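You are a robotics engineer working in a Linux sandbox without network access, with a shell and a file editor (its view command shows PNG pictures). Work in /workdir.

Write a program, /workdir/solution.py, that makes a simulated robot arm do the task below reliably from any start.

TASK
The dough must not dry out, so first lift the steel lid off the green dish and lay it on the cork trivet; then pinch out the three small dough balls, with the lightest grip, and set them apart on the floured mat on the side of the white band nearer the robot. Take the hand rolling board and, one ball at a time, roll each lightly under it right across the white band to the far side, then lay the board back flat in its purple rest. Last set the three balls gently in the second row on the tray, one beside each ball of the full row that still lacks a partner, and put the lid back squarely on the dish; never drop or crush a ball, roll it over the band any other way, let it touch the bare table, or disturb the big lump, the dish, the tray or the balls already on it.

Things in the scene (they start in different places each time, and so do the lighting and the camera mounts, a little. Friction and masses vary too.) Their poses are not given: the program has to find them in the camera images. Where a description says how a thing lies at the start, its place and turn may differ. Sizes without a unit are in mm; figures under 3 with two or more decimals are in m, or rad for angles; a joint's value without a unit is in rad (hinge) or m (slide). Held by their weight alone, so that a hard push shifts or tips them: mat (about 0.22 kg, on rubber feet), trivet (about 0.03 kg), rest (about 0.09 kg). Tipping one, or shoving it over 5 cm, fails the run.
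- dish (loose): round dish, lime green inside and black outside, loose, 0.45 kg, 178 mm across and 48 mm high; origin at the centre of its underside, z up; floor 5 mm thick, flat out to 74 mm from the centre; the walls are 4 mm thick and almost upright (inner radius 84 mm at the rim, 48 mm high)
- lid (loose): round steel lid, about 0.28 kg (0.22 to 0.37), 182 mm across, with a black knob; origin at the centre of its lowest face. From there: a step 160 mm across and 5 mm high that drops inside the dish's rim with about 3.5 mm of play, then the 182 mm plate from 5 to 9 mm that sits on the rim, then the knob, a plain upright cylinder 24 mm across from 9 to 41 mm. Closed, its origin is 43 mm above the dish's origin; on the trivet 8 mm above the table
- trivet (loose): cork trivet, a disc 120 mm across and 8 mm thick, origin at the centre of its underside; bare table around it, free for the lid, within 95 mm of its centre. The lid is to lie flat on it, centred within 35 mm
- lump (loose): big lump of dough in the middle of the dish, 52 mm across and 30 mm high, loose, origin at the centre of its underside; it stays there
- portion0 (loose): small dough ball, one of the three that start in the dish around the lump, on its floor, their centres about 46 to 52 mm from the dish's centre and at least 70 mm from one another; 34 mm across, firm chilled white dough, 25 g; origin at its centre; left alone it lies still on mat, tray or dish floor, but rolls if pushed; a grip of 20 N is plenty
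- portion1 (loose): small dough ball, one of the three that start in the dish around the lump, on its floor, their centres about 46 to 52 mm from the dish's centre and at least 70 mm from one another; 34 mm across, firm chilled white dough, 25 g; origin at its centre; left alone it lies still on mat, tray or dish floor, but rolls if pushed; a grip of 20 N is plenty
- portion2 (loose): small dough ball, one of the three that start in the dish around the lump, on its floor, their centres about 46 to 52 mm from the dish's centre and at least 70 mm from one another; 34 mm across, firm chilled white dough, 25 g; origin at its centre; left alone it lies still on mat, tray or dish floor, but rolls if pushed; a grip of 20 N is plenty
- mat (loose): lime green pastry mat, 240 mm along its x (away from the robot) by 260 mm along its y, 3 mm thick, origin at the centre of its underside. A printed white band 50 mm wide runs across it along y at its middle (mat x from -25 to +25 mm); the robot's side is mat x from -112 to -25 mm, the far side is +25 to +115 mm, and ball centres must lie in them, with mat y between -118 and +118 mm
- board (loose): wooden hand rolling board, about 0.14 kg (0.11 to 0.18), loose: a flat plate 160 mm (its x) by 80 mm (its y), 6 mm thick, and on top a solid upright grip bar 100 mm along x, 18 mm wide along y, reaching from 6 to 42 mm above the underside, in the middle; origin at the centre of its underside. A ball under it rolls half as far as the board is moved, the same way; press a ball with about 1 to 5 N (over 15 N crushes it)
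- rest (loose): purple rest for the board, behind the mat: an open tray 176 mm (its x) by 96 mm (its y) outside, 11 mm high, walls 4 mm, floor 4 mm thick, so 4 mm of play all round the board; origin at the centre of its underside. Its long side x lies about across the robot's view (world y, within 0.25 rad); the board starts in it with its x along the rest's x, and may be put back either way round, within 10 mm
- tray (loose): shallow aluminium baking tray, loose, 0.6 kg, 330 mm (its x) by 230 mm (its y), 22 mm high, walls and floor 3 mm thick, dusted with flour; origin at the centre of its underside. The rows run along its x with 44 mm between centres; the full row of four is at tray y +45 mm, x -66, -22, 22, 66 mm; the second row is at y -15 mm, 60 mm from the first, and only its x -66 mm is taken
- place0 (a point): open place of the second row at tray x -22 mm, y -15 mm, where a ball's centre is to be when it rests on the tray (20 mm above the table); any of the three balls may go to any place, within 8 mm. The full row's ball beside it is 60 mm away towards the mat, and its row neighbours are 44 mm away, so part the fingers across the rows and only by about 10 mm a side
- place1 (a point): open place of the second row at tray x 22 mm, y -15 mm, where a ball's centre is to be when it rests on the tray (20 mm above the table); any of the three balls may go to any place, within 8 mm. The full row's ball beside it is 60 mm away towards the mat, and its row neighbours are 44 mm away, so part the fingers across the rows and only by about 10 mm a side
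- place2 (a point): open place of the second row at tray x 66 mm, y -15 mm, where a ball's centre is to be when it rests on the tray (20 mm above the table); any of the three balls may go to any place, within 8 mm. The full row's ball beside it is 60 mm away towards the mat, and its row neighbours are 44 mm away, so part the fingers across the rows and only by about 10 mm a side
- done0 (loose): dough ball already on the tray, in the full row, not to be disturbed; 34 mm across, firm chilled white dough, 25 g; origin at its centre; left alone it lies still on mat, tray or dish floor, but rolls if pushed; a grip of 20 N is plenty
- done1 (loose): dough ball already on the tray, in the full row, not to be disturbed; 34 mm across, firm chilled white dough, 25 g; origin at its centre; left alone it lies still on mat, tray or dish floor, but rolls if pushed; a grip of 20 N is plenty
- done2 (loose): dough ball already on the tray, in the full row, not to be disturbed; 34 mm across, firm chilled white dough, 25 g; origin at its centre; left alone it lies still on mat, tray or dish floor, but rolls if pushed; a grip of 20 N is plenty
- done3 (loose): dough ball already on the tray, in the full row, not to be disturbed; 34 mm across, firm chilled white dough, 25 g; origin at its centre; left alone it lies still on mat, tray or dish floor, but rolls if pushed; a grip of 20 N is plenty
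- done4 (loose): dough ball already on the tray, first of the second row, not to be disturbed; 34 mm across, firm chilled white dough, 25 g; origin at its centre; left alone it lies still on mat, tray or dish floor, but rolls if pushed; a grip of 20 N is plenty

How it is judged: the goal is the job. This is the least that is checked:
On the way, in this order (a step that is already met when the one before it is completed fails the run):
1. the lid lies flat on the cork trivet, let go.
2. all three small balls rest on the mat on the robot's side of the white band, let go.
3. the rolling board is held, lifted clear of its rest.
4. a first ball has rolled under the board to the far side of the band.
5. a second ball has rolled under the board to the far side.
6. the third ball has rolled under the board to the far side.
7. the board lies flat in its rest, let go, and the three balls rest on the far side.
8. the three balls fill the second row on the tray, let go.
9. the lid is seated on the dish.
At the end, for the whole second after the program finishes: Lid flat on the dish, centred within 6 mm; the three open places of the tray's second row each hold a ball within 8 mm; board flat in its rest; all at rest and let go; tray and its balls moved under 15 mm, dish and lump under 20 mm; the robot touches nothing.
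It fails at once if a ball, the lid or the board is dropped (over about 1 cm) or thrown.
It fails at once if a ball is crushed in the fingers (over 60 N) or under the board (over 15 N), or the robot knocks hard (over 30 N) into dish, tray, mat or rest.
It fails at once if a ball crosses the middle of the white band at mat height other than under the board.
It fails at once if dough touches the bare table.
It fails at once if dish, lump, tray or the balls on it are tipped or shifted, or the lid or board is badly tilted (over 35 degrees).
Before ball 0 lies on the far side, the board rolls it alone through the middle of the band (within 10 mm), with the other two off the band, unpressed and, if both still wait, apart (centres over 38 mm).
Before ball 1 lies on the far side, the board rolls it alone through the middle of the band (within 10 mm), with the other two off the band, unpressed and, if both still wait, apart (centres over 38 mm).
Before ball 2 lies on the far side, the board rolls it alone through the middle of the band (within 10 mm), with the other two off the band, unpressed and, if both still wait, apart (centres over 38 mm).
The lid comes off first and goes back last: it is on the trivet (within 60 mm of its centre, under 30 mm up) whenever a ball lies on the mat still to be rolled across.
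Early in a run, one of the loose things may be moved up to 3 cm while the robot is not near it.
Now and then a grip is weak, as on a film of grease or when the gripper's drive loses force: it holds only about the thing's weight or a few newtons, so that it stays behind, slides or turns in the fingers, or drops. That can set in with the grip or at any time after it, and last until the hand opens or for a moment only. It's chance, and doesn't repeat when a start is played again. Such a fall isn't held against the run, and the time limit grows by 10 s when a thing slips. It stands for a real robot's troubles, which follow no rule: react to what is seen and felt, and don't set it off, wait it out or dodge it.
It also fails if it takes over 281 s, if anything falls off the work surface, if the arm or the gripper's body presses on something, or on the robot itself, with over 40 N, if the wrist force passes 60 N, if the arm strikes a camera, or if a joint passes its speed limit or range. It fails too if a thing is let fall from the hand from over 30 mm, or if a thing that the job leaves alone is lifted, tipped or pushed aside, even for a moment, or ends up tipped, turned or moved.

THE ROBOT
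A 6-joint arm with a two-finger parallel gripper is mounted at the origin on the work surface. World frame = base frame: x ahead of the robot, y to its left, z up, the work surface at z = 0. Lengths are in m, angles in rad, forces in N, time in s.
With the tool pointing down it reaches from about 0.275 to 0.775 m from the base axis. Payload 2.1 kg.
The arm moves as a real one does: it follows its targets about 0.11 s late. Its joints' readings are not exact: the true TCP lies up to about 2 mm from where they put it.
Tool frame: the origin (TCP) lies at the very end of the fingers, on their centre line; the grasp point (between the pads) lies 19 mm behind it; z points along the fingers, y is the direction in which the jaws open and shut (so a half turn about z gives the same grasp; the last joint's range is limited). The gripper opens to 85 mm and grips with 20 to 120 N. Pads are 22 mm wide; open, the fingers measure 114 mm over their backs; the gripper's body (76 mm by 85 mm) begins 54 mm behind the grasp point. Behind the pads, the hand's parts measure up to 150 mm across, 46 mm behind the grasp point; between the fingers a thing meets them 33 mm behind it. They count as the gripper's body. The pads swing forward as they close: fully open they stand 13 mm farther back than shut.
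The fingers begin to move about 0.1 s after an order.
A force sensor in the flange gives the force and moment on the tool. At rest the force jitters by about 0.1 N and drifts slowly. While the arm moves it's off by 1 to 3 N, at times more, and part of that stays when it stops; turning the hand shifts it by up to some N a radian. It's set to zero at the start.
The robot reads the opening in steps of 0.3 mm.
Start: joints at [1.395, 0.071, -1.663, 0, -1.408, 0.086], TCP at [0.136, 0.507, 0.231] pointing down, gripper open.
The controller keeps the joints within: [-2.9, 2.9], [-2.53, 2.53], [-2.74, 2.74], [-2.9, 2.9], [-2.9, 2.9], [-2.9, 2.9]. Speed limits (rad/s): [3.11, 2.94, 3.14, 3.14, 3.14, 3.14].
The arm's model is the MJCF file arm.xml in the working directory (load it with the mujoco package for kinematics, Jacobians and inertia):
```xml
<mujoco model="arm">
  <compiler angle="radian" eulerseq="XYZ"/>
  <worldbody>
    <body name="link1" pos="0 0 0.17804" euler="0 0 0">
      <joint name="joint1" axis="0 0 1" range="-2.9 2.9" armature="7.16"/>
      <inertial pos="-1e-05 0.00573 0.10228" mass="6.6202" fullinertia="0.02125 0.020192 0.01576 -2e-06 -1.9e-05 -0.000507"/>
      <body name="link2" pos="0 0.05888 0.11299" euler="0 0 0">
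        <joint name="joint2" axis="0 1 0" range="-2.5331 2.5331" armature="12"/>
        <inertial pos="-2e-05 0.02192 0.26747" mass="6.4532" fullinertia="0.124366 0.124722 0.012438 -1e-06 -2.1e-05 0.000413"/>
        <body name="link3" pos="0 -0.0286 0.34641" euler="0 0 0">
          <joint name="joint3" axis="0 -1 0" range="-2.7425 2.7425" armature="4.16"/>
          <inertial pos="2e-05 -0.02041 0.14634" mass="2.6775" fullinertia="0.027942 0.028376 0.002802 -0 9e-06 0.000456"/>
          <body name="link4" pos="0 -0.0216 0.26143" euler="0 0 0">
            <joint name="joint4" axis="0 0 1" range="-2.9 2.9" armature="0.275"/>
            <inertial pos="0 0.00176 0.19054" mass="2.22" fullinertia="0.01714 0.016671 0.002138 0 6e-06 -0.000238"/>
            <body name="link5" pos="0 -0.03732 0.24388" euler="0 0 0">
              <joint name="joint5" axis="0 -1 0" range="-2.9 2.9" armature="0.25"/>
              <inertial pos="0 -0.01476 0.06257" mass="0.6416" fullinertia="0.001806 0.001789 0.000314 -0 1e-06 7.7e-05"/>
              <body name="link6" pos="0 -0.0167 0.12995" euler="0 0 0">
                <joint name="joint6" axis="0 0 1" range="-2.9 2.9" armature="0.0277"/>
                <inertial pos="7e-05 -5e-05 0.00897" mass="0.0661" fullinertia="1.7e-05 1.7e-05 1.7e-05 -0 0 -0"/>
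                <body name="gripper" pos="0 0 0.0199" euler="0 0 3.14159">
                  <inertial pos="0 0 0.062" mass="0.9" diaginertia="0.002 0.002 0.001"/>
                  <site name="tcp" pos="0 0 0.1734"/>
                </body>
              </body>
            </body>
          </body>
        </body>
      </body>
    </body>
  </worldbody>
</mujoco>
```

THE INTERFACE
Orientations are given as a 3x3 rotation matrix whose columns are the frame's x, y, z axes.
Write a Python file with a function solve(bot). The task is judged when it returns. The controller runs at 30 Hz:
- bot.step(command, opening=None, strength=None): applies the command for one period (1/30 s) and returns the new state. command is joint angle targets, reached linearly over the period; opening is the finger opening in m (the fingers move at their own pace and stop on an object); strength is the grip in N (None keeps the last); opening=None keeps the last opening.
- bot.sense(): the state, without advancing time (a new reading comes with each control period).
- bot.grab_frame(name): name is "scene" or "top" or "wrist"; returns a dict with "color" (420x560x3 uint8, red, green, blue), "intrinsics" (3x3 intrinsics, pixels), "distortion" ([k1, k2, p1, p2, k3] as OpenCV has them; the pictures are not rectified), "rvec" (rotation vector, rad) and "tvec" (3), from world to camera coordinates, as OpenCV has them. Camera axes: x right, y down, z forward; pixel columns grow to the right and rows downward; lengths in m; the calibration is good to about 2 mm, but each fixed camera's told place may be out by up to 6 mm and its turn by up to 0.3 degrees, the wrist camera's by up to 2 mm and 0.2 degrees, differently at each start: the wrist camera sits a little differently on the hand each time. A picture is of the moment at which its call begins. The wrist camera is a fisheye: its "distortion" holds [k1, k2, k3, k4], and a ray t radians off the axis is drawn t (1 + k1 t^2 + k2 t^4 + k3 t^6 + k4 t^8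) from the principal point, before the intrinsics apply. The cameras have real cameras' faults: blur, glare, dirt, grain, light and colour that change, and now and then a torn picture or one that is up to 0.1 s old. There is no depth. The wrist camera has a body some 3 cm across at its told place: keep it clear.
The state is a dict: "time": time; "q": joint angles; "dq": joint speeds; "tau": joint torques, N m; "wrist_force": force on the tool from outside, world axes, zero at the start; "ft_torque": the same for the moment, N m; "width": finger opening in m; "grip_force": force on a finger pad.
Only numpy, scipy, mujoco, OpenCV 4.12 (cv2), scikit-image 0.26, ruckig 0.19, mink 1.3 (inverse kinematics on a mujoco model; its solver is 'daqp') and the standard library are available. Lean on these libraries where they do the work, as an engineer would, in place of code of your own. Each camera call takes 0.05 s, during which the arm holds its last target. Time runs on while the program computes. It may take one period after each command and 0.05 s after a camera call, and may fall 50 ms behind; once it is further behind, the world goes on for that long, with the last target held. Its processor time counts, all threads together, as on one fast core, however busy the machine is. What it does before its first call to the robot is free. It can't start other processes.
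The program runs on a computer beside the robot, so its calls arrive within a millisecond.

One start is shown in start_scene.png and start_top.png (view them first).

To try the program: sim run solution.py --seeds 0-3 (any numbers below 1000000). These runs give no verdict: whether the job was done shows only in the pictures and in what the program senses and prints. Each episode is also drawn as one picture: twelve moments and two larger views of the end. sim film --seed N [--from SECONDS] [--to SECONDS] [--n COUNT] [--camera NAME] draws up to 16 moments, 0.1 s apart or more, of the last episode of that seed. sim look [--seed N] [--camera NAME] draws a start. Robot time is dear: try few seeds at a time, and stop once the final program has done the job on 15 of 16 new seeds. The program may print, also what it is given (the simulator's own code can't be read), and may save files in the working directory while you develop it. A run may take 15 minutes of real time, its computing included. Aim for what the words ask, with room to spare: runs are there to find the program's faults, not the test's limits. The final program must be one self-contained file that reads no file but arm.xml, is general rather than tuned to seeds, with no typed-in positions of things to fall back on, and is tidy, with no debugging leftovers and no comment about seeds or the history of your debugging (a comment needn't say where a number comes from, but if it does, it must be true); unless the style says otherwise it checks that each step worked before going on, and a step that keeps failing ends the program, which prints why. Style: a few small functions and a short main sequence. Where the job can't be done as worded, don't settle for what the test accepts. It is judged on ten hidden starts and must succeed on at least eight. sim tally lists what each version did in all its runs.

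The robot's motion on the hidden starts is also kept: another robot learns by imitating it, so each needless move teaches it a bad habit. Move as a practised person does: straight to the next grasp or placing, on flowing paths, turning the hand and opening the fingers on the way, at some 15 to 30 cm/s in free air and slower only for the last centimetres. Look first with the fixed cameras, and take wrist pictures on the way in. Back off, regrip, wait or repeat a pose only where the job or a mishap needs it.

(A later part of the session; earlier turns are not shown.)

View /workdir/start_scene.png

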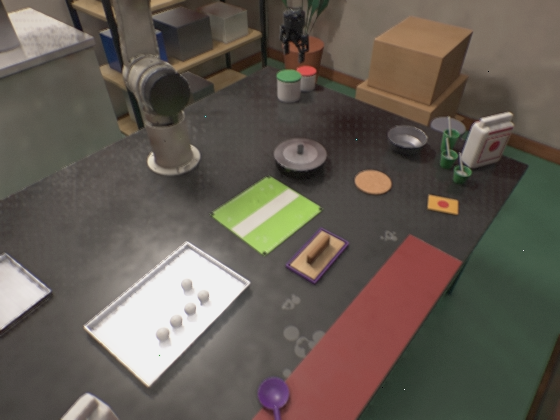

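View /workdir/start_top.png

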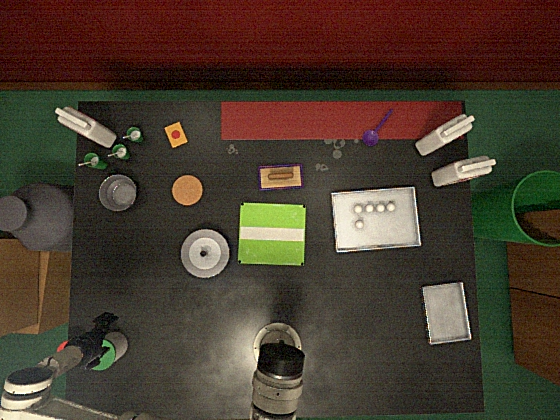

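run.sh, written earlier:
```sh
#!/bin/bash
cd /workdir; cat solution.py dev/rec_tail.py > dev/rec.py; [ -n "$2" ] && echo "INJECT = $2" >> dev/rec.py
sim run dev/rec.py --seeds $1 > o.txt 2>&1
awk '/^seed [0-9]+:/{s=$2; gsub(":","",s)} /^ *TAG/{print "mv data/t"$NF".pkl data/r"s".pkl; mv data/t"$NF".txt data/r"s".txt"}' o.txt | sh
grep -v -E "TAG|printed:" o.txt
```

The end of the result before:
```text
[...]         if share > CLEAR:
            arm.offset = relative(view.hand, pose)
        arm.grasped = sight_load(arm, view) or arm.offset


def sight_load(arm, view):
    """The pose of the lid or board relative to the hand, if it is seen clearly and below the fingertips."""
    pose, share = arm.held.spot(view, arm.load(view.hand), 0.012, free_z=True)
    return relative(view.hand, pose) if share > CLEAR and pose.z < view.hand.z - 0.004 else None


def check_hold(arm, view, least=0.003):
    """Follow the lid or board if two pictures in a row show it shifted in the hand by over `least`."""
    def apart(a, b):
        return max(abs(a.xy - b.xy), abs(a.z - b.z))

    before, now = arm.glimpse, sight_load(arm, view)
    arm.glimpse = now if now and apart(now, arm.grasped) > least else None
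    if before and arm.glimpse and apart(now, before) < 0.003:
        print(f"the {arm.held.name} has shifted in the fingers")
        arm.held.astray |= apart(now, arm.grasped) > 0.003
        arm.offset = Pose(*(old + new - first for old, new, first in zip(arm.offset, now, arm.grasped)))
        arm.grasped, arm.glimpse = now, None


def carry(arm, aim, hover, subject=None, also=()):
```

```bash
cd /workdir && dev/run.sh 400,402 "[('board',0,14.9,1.6,.0007)]"; for r in 400 402; do awk '$1>38 && $1<62 || $1+0==0' data/r$r.txt | grep -v -E "spot (ball|tray|dish)" | head -50; echo; done
```

```text
seed 400: ran (74.0 s, 0.73 s of it while the program computed)
  peaks (forces smoothed over 0.04 s; joint_speed as a share of its limit): {'wrist_N': 5.96, 'joint_speed': 0.59}
    Done.
seed 402: ran (89.24 s, 0.82 s of it while the program computed)
  peaks (forces smoothed over 0.04 s; joint_speed as a share of its limit): {'wrist_N': 6.63, 'joint_speed': 0.61}
    roll_balls: a ball has yet to cross the band [t=33.4]
    Done.
seed 400 drawn, picture: /workdir/pics/film_70_400.png
seed 402 drawn, picture: /workdir/pics/film_70_402.png
2 run
   39.20 TOUCH board gap 0.4 offset 1.2-1.0j -11.0
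   43.20 spot board   640.1   -3.3 yaw  0.697 off  0.3 dz  -1.8 q 1.00 d 0.08 hyaw 0.69 free 
   43.58 spot board   678.2  -30.1 yaw  1.257 off  0.7 dz  -3.0 q 0.99 d 0.08 hyaw 1.26 free 
   46.47 TOUCH board gap 0.9 offset 1.2-1.0j -11.0
   46.67 spot rest    708.8  -51.0 yaw  1.717 off  0.1 dz  -0.0 q 1.00 d 0.08 hyaw 1.71  
   46.67 spot board   708.9  -50.9 yaw  1.714 off  0.1 dz  -0.0 q 1.00 d 0.08 hyaw 1.71  
   46.67 CONFIRM board 0.1
   48.87 GRASP ball w 32.4 yaw 1.57
   51.50 TOUCH ball gap -0.5 offset -1.9+0.0j 11.0
   51.70 CONFIRM ball 1.1
   54.30 GRASP ball w 32.4 yaw 1.54
   57.33 TOUCH ball gap -0.5 offset -1.3+0.0j 11.0
   57.53 CONFIRM ball 2.0
   60.57 GRASP ball w 32.4 yaw 1.54
Done.

roll_balls: a ball has yet to cross the band [t=33.4]
   38.87 TOUCH board gap 0.3 offset 0.2-0.4j -11.0
   42.47 spot board   553.9  -39.0 yaw  0.041 off  1.8 dz  -4.7 q 1.00 d 0.08 hyaw 0.04 free 
   42.85 spot board   455.0   -8.7 yaw  0.042 off  2.1 dz  -5.4 q 1.00 d 0.08 hyaw 0.04 free 
   45.50 TOUCH board gap 0.8 offset 0.2-0.4j -11.0
   49.17 spot board   552.5   34.7 yaw  0.040 off  1.7 dz  -4.9 q 1.00 d 0.08 hyaw 0.04 free 
   49.58 spot board   445.0   68.8 yaw  0.041 off  2.1 dz  -5.4 q 1.00 d 0.08 hyaw 0.04 free 
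   52.20 TOUCH board gap 0.8 offset 0.2-0.4j -11.0
   56.03 spot board   619.0   76.2 yaw  0.439 off  1.6 dz  -4.3 q 1.00 d 0.08 hyaw 0.44 free 
   56.42 spot board   673.3   39.3 yaw  0.998 off  1.5 dz  -4.5 q 1.00 d 0.08 hyaw 1.00 free 
   59.30 TOUCH board gap 0.9 offset 0.2-0.4j -11.0
   59.50 spot rest    716.8   11.9 yaw  1.450 off  0.1 dz  -0.0 q 1.00 d 0.08 hyaw 1.45  
   59.50 spot board   716.7   11.6 yaw  1.445 off  0.3 dz  -0.0 q 1.00 d 0.08 hyaw 1.45  
   59.50 CONFIRM board 0.3
   61.87 GRASP ball w 32.4 yaw 0.21
Done.
```

```bash
cd /workdir && awk '$1>23 && $1<39 || $1+0==0' data/r402.txt | grep -v -E "spot (tray|dish)" | head -40; t=$(grep -m1 "TOUCH board" data/r402.txt | awk '{print $1-2.0"-"$1+0.5}'); python3 dev/plot.py 402 $t t | cut -c1-110
```

```text
   23.45 spot rest    706.1   11.5 yaw  1.446 off  9.0 dz  -0.0 q 0.67 d 0.24 hyaw 2.32  
   23.45 spot board   712.1   11.2 yaw  1.455 off  3.1 dz  -0.0 q 0.73 d 0.25 hyaw 2.32  
   23.87 spot rest    715.5   11.0 yaw  1.439 off  1.1 dz   0.0 q 1.00 d 0.10 hyaw 1.77  
   23.87 spot board   714.1   13.2 yaw  1.448 off  2.8 dz  -0.0 q 0.98 d 0.10 hyaw 1.77  
   24.78 spot board   715.2   13.9 yaw  1.464 off  1.3 dz  -0.0 q 0.94 d 0.08 hyaw 1.45  
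   25.17 spot rest    716.4   11.9 yaw  1.449 off  1.3 dz  -0.0 q 1.00 d 0.08 hyaw 1.45  
   25.17 spot board   714.8   14.2 yaw  1.451 off  0.5 dz  -0.0 q 1.00 d 0.08 hyaw 1.45  
   25.17 spot board   714.2   13.2 yaw  1.453 off  1.2 dz  -4.9 q 1.00 d 0.08 hyaw 1.45 free 
   25.17 GRASP board w 17.2 yaw 1.45
   26.38 spot board   568.1  -18.3 yaw  0.832 off  1.3 dz  -4.9 q 1.00 d 0.08 hyaw 0.83 free 
   26.77 spot board   462.6  -40.8 yaw  0.388 off  1.6 dz  -5.4 q 1.00 d 0.08 hyaw 0.39 free 
   28.65 TOUCH board gap -3.0 offset 1.0-0.4j -11.0
   29.72 spot board   528.4  -27.5 yaw  0.672 off  1.6 dz  -3.9 q 0.89 d 0.08 hyaw 0.65 free 
   29.72 spot ball    432.8  -56.7 yaw -0.000 off  0.0 dz   0.0 q 0.00 d 0.18 hyaw 0.65  NONE
   30.13 spot board   641.8   -2.7 yaw  1.131 off  1.7 dz  -2.9 q 0.91 d 0.08 hyaw 1.13 free 
   30.13 spot ball    432.8  -56.7 yaw -0.000 off  0.0 dz  -0.0 q 0.00 d 0.28 hyaw 1.13  NONE
   31.55 TOUCH board gap 1.3 offset 1.0-0.4j -11.0
   31.75 spot rest    716.8   11.9 yaw  1.451 off  0.4 dz  -0.0 q 1.00 d 0.08 hyaw 1.45  
   31.75 spot board   716.6   11.9 yaw  1.443 off  0.2 dz  -0.0 q 1.00 d 0.08 hyaw 1.45  
   31.75 CONFIRM board 0.2
   32.83 spot ball    436.1  -53.7 yaw -0.000 off  4.4 dz  -0.0 q 1.00 d 0.22 hyaw 1.45  
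   33.22 spot ball    435.0  -55.5 yaw -0.000 off  2.1 dz  -0.0 q 1.00 d 0.12 hyaw 1.45  
roll_balls: a ball has yet to cross the band [t=33.4]
   34.20 spot rest    717.7   10.6 yaw  1.442 off  1.5 dz   0.0 q 0.75 d 0.16 hyaw 1.45  
   34.20 spot board   716.4   10.1 yaw  1.431 off  1.7 dz  -0.0 q 1.00 d 0.15 hyaw 1.45  
   34.58 spot rest    716.9   12.1 yaw  1.440 off  1.7 dz  -0.0 q 1.00 d 0.07 hyaw 1.43  
   34.58 spot board   716.3   11.9 yaw  1.432 off  1.7 dz  -0.0 q 1.00 d 0.07 hyaw 1.43  
   35.53 spot board   716.7   11.9 yaw  1.443 off  0.3 dz  -0.0 q 0.94 d 0.08 hyaw 1.43  
   35.92 spot rest    716.7   11.9 yaw  1.450 off  0.3 dz  -0.0 q 1.00 d 0.08 hyaw 1.43  
   35.92 spot board   716.9   12.0 yaw  1.436 off  0.4 dz  -0.0 q 1.00 d 0.08 hyaw 1.43  
   35.92 spot board   716.3   10.9 yaw  1.437 off  1.3 dz  -4.9 q 1.00 d 0.08 hyaw 1.43 free 
   35.92 GRASP board w 17.2 yaw 1.43
   37.10 spot board   578.8  -17.6 yaw  0.861 off  1.2 dz  -4.4 q 1.00 d 0.08 hyaw 0.86 free 
   37.52 spot board   463.8  -41.1 yaw  0.383 off  1.6 dz  -5.2 q 1.00 d 0.08 hyaw 0.38 free 
   38.87 TOUCH board gap 0.3 offset 0.2-0.4j -11.0
Done.
26.67 cz 76.00 p [490.46 -34.72  77.47] F [-0.4  0.5 -2.7] M [-0.05  0.02 -0.01] [17.5 41.8]
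26.70 cz 76.00 p [481.29 -36.7   77.54] F [-0.5  1.6 -2.6] M [-0.05  0.   -0.02] [17.5 41.8]
26.73 cz 76.00 p [472.22 -38.67  77.63] F [ 0.2  1.7 -2.5] M [-0.08  0.01 -0.03] [17.5 41.8]
26.77 cz 76.00 p [463.16 -40.65  77.68] F [-0.7  1.8 -1.1] M [-0.05 -0.04 -0.02] [17.5 41.8]
26.85 cz 75.98 p [439.49 -45.76  77.6 ] F [-2.2  1.9 -2.3] M [-0.11  0.24 -0.03] [17.5 41.8]
26.88 cz 75.84 p [432.55 -47.34  78.06] F [ 1.   2.4 -1. ] M [-0.06 -0.01 -0.02] [17.5 41.8]
26.92 cz 75.45 p [425.54 -48.97  78.25] F [ 1.   2.1 -1. ] M [-0.07 -0.04 -0.03] [17.5 41.8]
26.95 cz 74.70 p [417.98 -50.64  78.09] F [-1.1  3.1 -0.3] M [-0.1   0.02 -0.04] [17.5 41.8]
26.98 cz 72.96 p [410.57 -52.2   77.77] F [-1.4  2.9 -1.6] M [-0.09  0.08 -0.03] [17.5 41.8]
27.02 cz 70.35 p [404.04 -53.62  77.3 ] F [ 0.4  3.4 -1.6] M [-0.11  0.1  -0.02] [17.5 41.8]
27.05 cz 67.22 p [398.42 -54.86  76.54] F [-1.1  3.4 -0.4] M [-0.1   0.13 -0.04] [17.5 41.8]
27.08 cz 64.37 p [394.01 -55.88  75.19] F [-0.9  2.8 -0.3] M [-0.1   0.1  -0.03] [17.5 41.8]
27.12 cz 61.87 p [390.6  -56.71  73.19] F [-0.4  2.7 -0.8] M [-0.1   0.07 -0.04] [17.5 41.8]
27.15 cz 59.81 p [387.8  -57.35  70.68] F [ 0.7  3.  -1. ] M [-0.11  0.08 -0.04] [17.5 41.8]
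27.18 cz 58.26 p [385.5  -57.83  67.88] F [-0.5  2.8 -0.3] M [-0.1   0.07 -0.03] [17.5 41.8]
27.22 cz 57.11 p [383.73 -58.14  65.09] F [-0.2  2.4 -0.5] M [-0.1   0.08 -0.03] [17.5 41.8]
27.25 cz 56.20 p [382.43 -58.34  62.57] F [-0.4  2.6 -1.6] M [-0.09  0.04 -0.05] [17.5 41.8]
27.28 cz 55.42 p [381.54 -58.44  60.41] F [-0.1  2.5 -1.7] M [-0.09  0.04 -0.04] [17.5 41.8]
27.32 cz 54.71 p [381.   -58.48  58.62] F [ 0.   2.6 -2.3] M [-0.08  0.02 -0.03] [17.5 41.8]
27.35 cz 54.07 p [380.69 -58.49  57.16] F [ 0.4  2.8 -2.1] M [-0.07  0.02 -0.04] [17.5 41.8]
27.38 cz 53.49 p [380.52 -58.48  55.97] F [ 0.2  3.2 -1.7] M [-0.09  0.01 -0.05] [17.5 41.8]
27.42 cz 52.96 p [380.43 -58.48  55.01] F [ 0.5  2.8 -1. ] M [-0.07  0.02 -0.03] [17.5 41.8]
27.45 cz 52.48 p [380.35 -58.48  54.21] F [ 0.6  2.6 -1.4] M [-0.08  0.02 -0.03] [17.5 41.8]
27.48 cz 52.04 p [380.31 -58.47  53.54] F [ 0.4  2.3 -1.2] M [-0.07  0.01 -0.02] [17.5 41.8]
27.52 cz 51.63 p [380.27 -58.47  52.98] F [ 0.7  2.4 -1.5] M [-0.07  0.   -0.03] [17.5 41.8]
27.55 cz 51.26 p [380.25 -58.47  52.5 ] F [ 0.6  2.6 -1.4] M [-0.07  0.01 -0.03] [17.5 41.8]
27.58 cz 50.92 p [380.26 -58.47  52.09] F [ 0.4  2.6 -0.9] M [-0.08  0.02 -0.02] [17.5 41.8]
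27.62 cz 50.61 p [380.25 -58.48  51.71] F [-0.1  2.8 -1.1] M [-0.07  0.01 -0.04] [17.5 41.8]
27.65 cz 50.32 p [380.25 -58.49  51.36] F [-0.1  2.8 -0.7] M [-0.09  0.01 -0.03] [17.5 41.8]
27.68 cz 50.05 p [380.25 -58.51  51.04] F [ 0.7  2.2 -1.1] M [-0.07  0.02 -0.03] [17.5 41.8]
27.72 cz 49.81 p [380.23 -58.53  50.73] F [ 0.4  2.5 -1.3] M [-0.06  0.01 -0.03] [17.5 41.8]
27.75 cz 49.58 p [380.22 -58.55  50.44] F [ 0.5  2.1 -1.2] M [-0.05  0.02 -0.02] [17.5 41.8]
27.78 cz 49.37 p [380.22 -58.56  50.18] F [ 0.7  1.9 -1.3] M [-0.07  0.01 -0.02] [17.5 41.8]
27.82 cz 49.18 p [380.2  -58.57  49.92] F [ 0.8  1.9 -1.6] M [-0.06  0.03 -0.03] [17.5 41.8]
27.85 cz 49.00 p [380.18 -58.58  49.68] F [ 0.7  2.2 -1.6] M [-0.05  0.03 -0.02] [17.5 41.8]
27.88 cz 48.83 p [380.17 -58.58  49.46] F [ 1.   2.1 -1.3] M [-0.07  0.03 -0.02] [17.5 41.8]
27.92 cz 48.66 p [380.16 -58.59  49.26] F [ 1.   2.5 -1. ] M [-0.06  0.02 -0.03] [17.5 41.8]
27.95 cz 48.50 p [380.15 -58.6   49.07] F [ 1.   2.6 -0.9] M [-0.06  0.03 -0.03] [17.5 41.8]
27.98 cz 48.33 p [380.14 -58.59  48.89] F [ 1.2  2.1 -1.5] M [-0.06  0.03 -0.03] [17.5 41.8]
28.02 cz 48.16 p [380.14 -58.59  48.71] F [ 0.7  2.6 -0.7] M [-0.07  0.01 -0.03] [17.5 41.8]
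28.05 cz 48.00 p [380.17 -58.6   48.57] F [ 0.6  2.4 -0.7] M [-0.07 -0.01 -0.03] [17.5 41.8]
28.08 cz 47.83 p [380.21 -58.61  48.42] F [ 0.7  2.5 -0.5] M [-0.08  0.   -0.03] [17.5 41.7]
28.12 cz 47.66 p [380.22 -58.61  48.27] F [ 1.1  2.8 -0.5] M [-0.08 -0.   -0.03] [17.5 41.7]
28.15 cz 47.50 p [380.2  -58.61  48.1 ] F [1.  2.6 0. ] M [-0.08  0.   -0.03] [17.5 41.6]
28.18 cz 47.33 p [380.19 -58.61  47.92] F [ 0.5  2.5 -0.7] M [-0.08  0.01 -0.04] [17.5 41.6]
28.22 cz 47.16 p [380.17 -58.61  47.74] F [ 0.9  3.2 -0.5] M [-0.08  0.01 -0.02] [17.5 41.5]
28.25 cz 47.00 p [380.16 -58.61  47.56] F [ 0.9  2.9 -0.9] M [-0.08 -0.   -0.04] [17.5 41.5]
28.28 cz 46.83 p [380.14 -58.61  47.37] F [ 0.6  2.8 -0.6] M [-0.08 -0.01 -0.03] [17.5 41.4]
28.32 cz 46.66 p [380.12 -58.61  47.2 ] F [ 0.5  3.  -0.7] M [-0.08 -0.   -0.03] [17.5 41.3]
28.35 cz 46.50 p [380.13 -58.61  47.03] F [ 0.6  2.6 -0.8] M [-0.08 -0.01 -0.03] [17.5 41.3]
28.38 cz 46.33 p [380.12 -58.61  46.86] F [ 0.7  3.1 -0.8] M [-0.08 -0.01 -0.03] [17.5 41.2]
28.42 cz 46.16 p [380.11 -58.61  46.68] F [ 0.3  2.9 -0.9] M [-0.08 -0.02 -0.04] [17.5 41.2]
28.45 cz 46.00 p [380.11 -58.61  46.51] F [ 0.1  2.8 -1. ] M [-0.08 -0.02 -0.04] [17.5 41.1]
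28.48 cz 45.83 p [380.1  -58.61  46.34] F [ 0.1  3.3 -1. ] M [-0.09 -0.02 -0.05] [17.5 41.1]
28.52 cz 45.66 p [380.1  -58.61  46.17] F [ 0.2  3.2 -0.8] M [-0.09 -0.02 -0.05] [17.5 41. ]
28.55 cz 45.50 p [380.09 -58.6   46.  ] F [ 0.2  3.1 -0.5] M [-0.09 -0.02 -0.04] [17.5 41. ]
28.58 cz 45.33 p [380.1  -58.61  45.84] F [ 0.   2.9 -1.1] M [-0.08 -0.03 -0.03] [17.5 40.9]
28.62 cz 45.16 p [380.09 -58.6   45.66] F [ 0.3  2.7 -0.9] M [-0.08 -0.01 -0.04] [17.5 40.9]
28.65 cz 45.00 p [380.09 -58.61  45.5 ] F [ 0.2  3.  -1. ] M [-0.08 -0.02 -0.03] [17.5 40.8]
28.68 cz 45.02 p [380.09 -58.61  45.32] F [ 0.5  3.  -0.5] M [-0.09 -0.02 -0.04] [17.5 40.8]
28.72 cz 45.16 p [380.08 -58.61  45.18] F [ 0.4  2.9 -0.4] M [-0.08 -0.01 -0.03] [17.5 40.7]
28.75 cz 45.56 p [380.04 -58.6   45.07] F [ 0.2  2.9 -0.9] M [-0.09 -0.02 -0.04] [17.5 40.7]
28.78 cz 46.32 p [380.03 -58.61  45.06] F [ 0.5  2.9 -0.7] M [-0.09 -0.01 -0.03] [17.5 40.7]
28.82 cz 47.59 p [380.02 -58.6   45.06] F [ 0.7  3.2 -0.8] M [-0.09 -0.03 -0.04] [17.5 40.7]
28.85 cz 49.42 p [379.8  -58.6   45.18] F [ 0.9  2.5 -1.8] M [-0.09 -0.03 -0.03] [17.5 40.7]
28.88 cz 51.72 p [379.25 -58.58  45.61] F [ 0.8  2.4 -1.9] M [-0.08  0.03 -0.02] [17.5 40.7]
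28.92 cz 54.36 p [378.75 -58.56  46.55] F [ 0.4  2.3 -2.3] M [-0.06  0.06 -0.03] [17.5 40.7]
28.95 cz 57.22 p [378.68 -58.55  48.2 ] F [-0.1  2.7 -2.7] M [-0.06  0.05 -0.02] [17.5 40.6]
28.98 cz 60.18 p [379.18 -58.57  50.55] F [-0.6  2.2 -2.3] M [-0.06  0.04 -0.03] [17.5 40.6]
29.02 cz 63.11 p [380.24 -58.55  53.45] F [-0.9  2.2 -2.4] M [-0.07  0.04 -0.04] [17.5 40.6]
29.05 cz 65.89 p [381.88 -58.41  56.69] F [-0.7  2.5 -2.6] M [-0.08  0.04 -0.03] [17.5 40.6]
29.08 cz 68.39 p [384.14 -58.12  60.09] F [-2.2  2.6 -1.2] M [-0.1   0.06 -0.04] [17.5 40.7]
29.12 cz 70.49 p [387.14 -57.64  63.56] F [-2.9  3.7 -1.5] M [-0.11  0.04 -0.05] [17.5 40.7]
29.15 cz 72.06 p [390.91 -56.97  66.89] F [-1.8  2.9 -1.3] M [-0.09  0.04 -0.04] [17.5 40.7]
```

```bash
cd /workdir && python3 - <<'EOF'
import sys; sys.path.insert(0,'dev')
from ed import Ed
e=Ed()
e.rep('''        board.astray = abs(gap) > 0.0025 or not press_along(arm, ball, way())
        ball.seen = False
''','''        board.astray = abs(gap) > 0.0025 or not press_along(arm, ball, way())
''')
e.save()
EOF
grep -n "ball.put(start" solution.py
dev/run.sh 401 "[]
_seat=seat; _n={}
def seat(arm,aim,z,rim):
    k=_n[rim.name]=_n.get(rim.name,0)+1
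    if k==1:
        arm.offset=arm.offset._replace(xy=arm.offset.xy+(0.0055j if rim.name=='rest' else 0.007))
        xy,yaw=aim(); arm.until(arm.steer(xy-arm.offset.xy*turn(yaw),yaw).end)
    return _seat(arm,aim,z,rim)"; awk '$1>42 || $1+0==0' data/r401.txt | grep -v -E "spot (ball|tray|dish)| ball" | head -90
```

```text
820:        ball.put(start._replace(xy=start.xy + way - complex(*stroke.left(arm.clock)[:2]) / 2))
seed 401: ran (85.49 s, 0.92 s of it while the program computed)
  peaks (forces smoothed over 0.04 s; joint_speed as a share of its limit): {'wrist_N': 13.17, 'joint_speed': 0.7}
    the board stopped short in the rest
    roll_balls: the board may lie on the wall of its rest [t=45.4]
    the lid has shifted in the fingers
    the lid stopped short in the dish
    cover: the lid does not sit squarely on the dish [t=79.1]
    Done.
seed 401 drawn, picture: /workdir/pics/film_71_401.png
1 run
   43.38 spot board   642.9  -85.6 yaw  2.393 off  0.7 dz  -3.0 q 1.00 d 0.08 hyaw -0.74 free 
   43.77 spot board   684.4  -66.7 yaw  1.833 off  0.7 dz  -2.8 q 1.00 d 0.08 hyaw -1.31 free 
   44.98 TOUCH board gap 7.1 offset -0.1+5.6j -11.0
   45.13 spot board   711.1  -51.2 yaw  1.392 off  5.4 dz  -3.3 q 1.00 d 0.08 hyaw -1.75 free 
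   45.13 spot board   711.1  -51.3 yaw  1.392 off  5.3 dz  -3.3 q 1.00 d 0.08 hyaw -1.75 free 
the board stopped short in the rest
   45.13 spot rest    716.0  -52.8 yaw  1.394 off  0.1 dz   0.0 q 1.00 d 0.08 hyaw -1.75  
   45.38 spot rest    715.8  -52.6 yaw  1.396 off  0.2 dz   0.0 q 1.00 d 0.08 hyaw -1.75  
   45.38 spot board   709.0  -51.5 yaw  1.392 off  7.1 dz  -0.0 q 1.00 d 0.08 hyaw -1.75  
   45.38 CONFIRM board 7.1
roll_balls: the board may lie on the wall of its rest [t=45.4]
   45.80 spot rest    715.7  -52.6 yaw  1.396 off  0.2 dz   0.0 q 1.00 d 0.08 hyaw -1.75  
   45.80 spot board   709.4  -51.1 yaw  1.392 off  0.5 dz  -1.6 q 0.91 d 0.08 hyaw -1.75 free 
   46.02 spot rest    715.9  -52.2 yaw  1.394 off  0.4 dz   0.0 q 1.00 d 0.08 hyaw -1.75  
   46.02 spot board   709.7  -51.0 yaw  1.392 off  0.3 dz  -0.3 q 1.00 d 0.08 hyaw -1.75 free 
   47.00 spot board   709.2  -51.2 yaw  1.392 off  0.5 dz   0.6 q 0.94 d 0.08 hyaw -1.75 free 
   47.45 spot rest    715.8  -52.8 yaw  1.393 off  0.6 dz  -0.0 q 0.75 d 0.08 hyaw -1.75  
   47.45 spot board   707.2  -50.8 yaw  1.393 off  2.6 dz   0.4 q 1.00 d 0.08 hyaw -1.75 free 
   47.45 spot board   707.2  -50.8 yaw  1.393 off  0.0 dz  -0.0 q 1.00 d 0.08 hyaw -1.75 free 
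   47.45 GRASP board w 19.4 yaw -1.75
   47.67 spot board   708.2  -51.0 yaw  1.392 off  1.3 dz   0.3 q 1.00 d 0.08 hyaw -1.75 free 
   47.88 spot board   709.1  -51.2 yaw  1.394 off  2.6 dz   0.9 q 1.00 d 0.08 hyaw -1.75 free 
   50.07 TOUCH board gap -3.3 offset 0.3-2.6j -14.0
   50.27 spot rest    715.7  -52.7 yaw  1.395 off  0.2 dz   0.0 q 1.00 d 0.08 hyaw -1.75  
   50.27 spot board   718.5  -54.1 yaw  1.394 off  3.0 dz  -0.0 q 1.00 d 0.08 hyaw -1.75  
   50.27 CONFIRM board 3.0
   74.38 spot lid     593.8  416.7 yaw -0.000 off  3.9 dz   0.0 q 0.92 d 0.17 hyaw 0.68  
   74.80 spot lid     592.9  414.9 yaw  0.000 off  2.0 dz   0.0 q 0.98 d 0.05 hyaw 1.05  
   75.72 spot lid     591.9  413.4 yaw  0.000 off  1.8 dz  -0.0 q 1.00 d 0.08 hyaw 1.31  
   76.10 spot lid     592.0  413.6 yaw -0.000 off  0.7 dz  -0.0 q 0.98 d 0.08 hyaw 1.31  
   76.10 spot lid     591.9  413.3 yaw -0.000 off  0.4 dz  -0.9 q 0.98 d 0.08 hyaw 1.31 free 
   76.10 GRASP lid w 23.0 yaw 1.31
   76.98 spot lid     563.3  389.4 yaw  0.001 off  0.5 dz  -0.8 q 0.98 d 0.08 hyaw 1.31 free 
   77.37 spot lid     484.9  320.7 yaw  0.001 off  0.5 dz  -0.7 q 0.90 d 0.08 hyaw 1.31 free 
   78.72 TOUCH lid gap 4.1 offset 5.6+0.7j -14.0
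   78.87 spot lid     421.3  258.4 yaw  0.000 off  8.8 dz  -0.8 q 0.89 d 0.09 hyaw 1.31 free 
   78.87 spot lid     421.3  258.4 yaw  0.000 off  8.8 dz  -0.8 q 0.81 d 0.09 hyaw 1.31 free 
the lid has shifted in the fingers
the lid stopped short in the dish
   79.12 spot lid     422.6  263.9 yaw -0.000 off  1.2 dz  -0.0 q 0.51 d 0.08 hyaw 1.31  
   79.12 CONFIRM lid 1.2
cover: the lid does not sit squarely on the dish [t=79.1]
   79.57 spot lid     421.3  258.6 yaw -0.000 off  5.5 dz   2.7 q 0.94 d 0.09 hyaw 1.31 free 
   79.75 spot lid     421.4  258.7 yaw  0.000 off  0.1 dz  -0.2 q 0.96 d 0.09 hyaw 1.31 free 
   80.50 spot lid     421.4  258.2 yaw  0.000 off  0.4 dz   0.3 q 0.93 d 0.08 hyaw 1.31 free 
   80.98 spot lid     420.5  258.4 yaw -0.000 off  0.9 dz  -0.0 q 0.82 d 0.08 hyaw 1.31 free 
   80.98 spot lid     420.5  258.4 yaw -0.000 off  0.0 dz  -0.0 q 0.82 d 0.08 hyaw 1.31 free 
   80.98 GRASP lid w 23.0 yaw 1.31
   81.17 spot lid     420.2  258.3 yaw -0.000 off  0.2 dz   0.0 q 0.93 d 0.08 hyaw 1.31 free 
   81.35 spot lid     419.6  257.7 yaw -0.000 off  0.0 dz   0.0 q 0.95 d 0.08 hyaw 1.31 free 
   82.53 TOUCH lid gap 1.4 offset -0.5+0.9j -17.7
   82.73 spot lid     423.8  267.4 yaw -0.000 off  1.2 dz   0.0 q 0.93 d 0.08 hyaw 1.31  
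   82.73 CONFIRM lid 1.2
Done.
```

```bash
cd /workdir && md5sum solution.py; sim run solution.py --seeds 500-503 | grep -v drawn; python3 dev/ends.py 500 501 502 503
```

View /workdir/e.png

```text
2ed97c99e41a275a0398b31dd20e938f  solution.py
seed 500: ran (73.25 s, 0.27 s of it while the program computed)
  peaks (forces smoothed over 0.04 s; joint_speed as a share of its limit): {'wrist_N': 6.5, 'joint_speed': 0.74}
  printed:
    Done.
seed 501: ran (82.99 s, 0.31 s of it while the program computed)
  peaks (forces smoothed over 0.04 s; joint_speed as a share of its limit): {'wrist_N': 8.14, 'joint_speed': 0.61}
  printed:
    the board has shifted in the fingers
    roll_balls: a ball has yet to cross the band
    Done.
seed 502: ran (75.66 s, 0.31 s of it while the program computed)
  peaks (forces smoothed over 0.04 s; joint_speed as a share of its limit): {'wrist_N': 6.84, 'joint_speed': 0.64}
  printed:
    Done.
seed 503: ran (73.43 s, 0.31 s of it while the program computed)
  peaks (forces smoothed over 0.04 s; joint_speed as a share of its limit): {'wrist_N': 6.93, 'joint_speed': 0.67}
  printed:
    Done.
4 run
```

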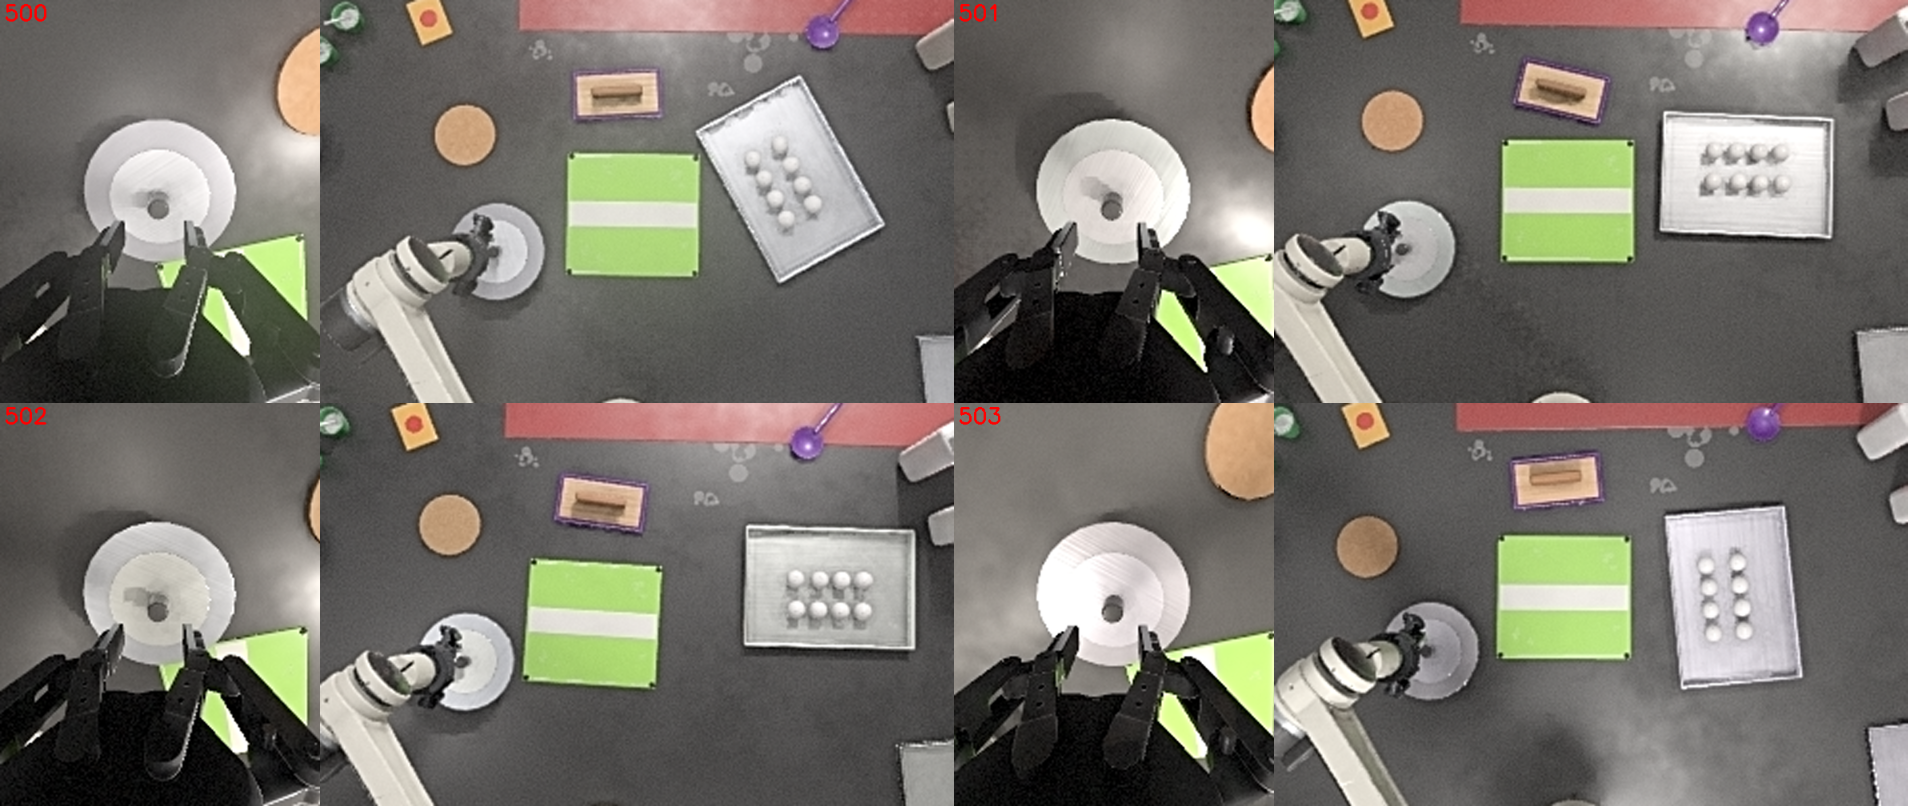

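```bash
cd /workdir && sim run solution.py --seeds 504-507 | grep -v drawn; python3 dev/ends.py 504 505 506 507
```

View /workdir/e.png

```text
seed 504: ran (75.08 s, 0.37 s of it while the program computed)
  peaks (forces smoothed over 0.04 s; joint_speed as a share of its limit): {'wrist_N': 17.12, 'joint_speed': 0.66}
  printed:
    Done.
seed 505: ran (79.56 s, 0.64 s of it while the program computed)
  peaks (forces smoothed over 0.04 s; joint_speed as a share of its limit): {'wrist_N': 5.8, 'joint_speed': 0.6}
  printed:
    roll_balls: the board slipped out of the fingers
    cover: the lid slipped out of the fingers
    Done.
seed 506: ran (73.87 s, 0.33 s of it while the program computed)
  peaks (forces smoothed over 0.04 s; joint_speed as a share of its limit): {'wrist_N': 6.36, 'joint_speed': 0.58}
  printed:
    Done.
seed 507: ran (75.43 s, 0.32 s of it while the program computed)
  peaks (forces smoothed over 0.04 s; joint_speed as a share of its limit): {'wrist_N': 6.26, 'joint_speed': 0.66}
  printed:
    Done.
4 run
```

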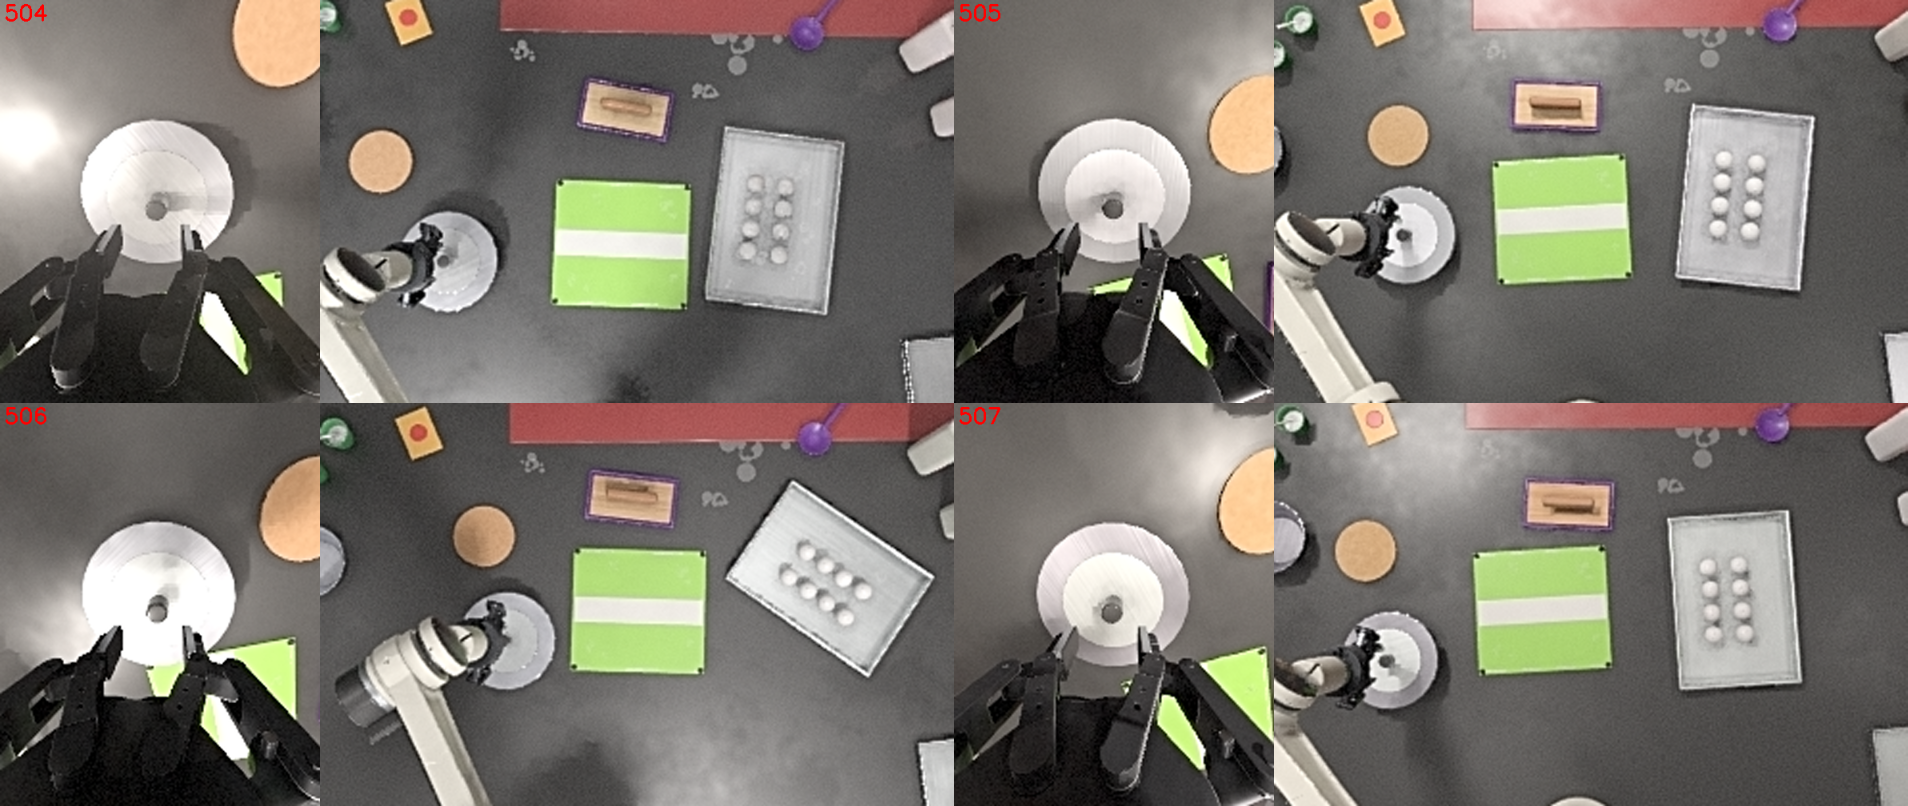

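```bash
cd /workdir && sim run solution.py --seeds 508-511 | grep -v drawn; python3 dev/ends.py 508 509 510 511
```

View /workdir/e.png

```text
seed 508: ran (79.9 s, 0.33 s of it while the program computed)
  peaks (forces smoothed over 0.04 s; joint_speed as a share of its limit): {'wrist_N': 6.15, 'joint_speed': 0.63}
  printed:
    the board has shifted in the fingers
    roll_balls: a ball has yet to cross the band
    Done.
seed 509: ran (72.45 s, 0.43 s of it while the program computed)
  peaks (forces smoothed over 0.04 s; joint_speed as a share of its limit): {'wrist_N': 6.26, 'joint_speed': 0.64}
  printed:
    Done.
seed 510: ran (77.98 s, 0.38 s of it while the program computed)
  peaks (forces smoothed over 0.04 s; joint_speed as a share of its limit): {'wrist_N': 6.16, 'joint_speed': 0.59}
  printed:
    ball_to_mat: the ball slipped out of the fingers
    ball_to_mat: the ball slipped out of the fingers
    Done.
seed 511: ran (89.81 s, 0.54 s of it while the program computed)
  peaks (forces smoothed over 0.04 s; joint_speed as a share of its limit): {'wrist_N': 6.49, 'joint_speed': 0.61}
  printed:
    the board has shifted in the fingers
    the board has shifted in the fingers
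    roll_balls: a ball has yet to cross the band
    the board has shifted in the fingers
    the board has shifted in the fingers
    roll_balls: a ball has yet to cross the band
    Done.
4 run
```

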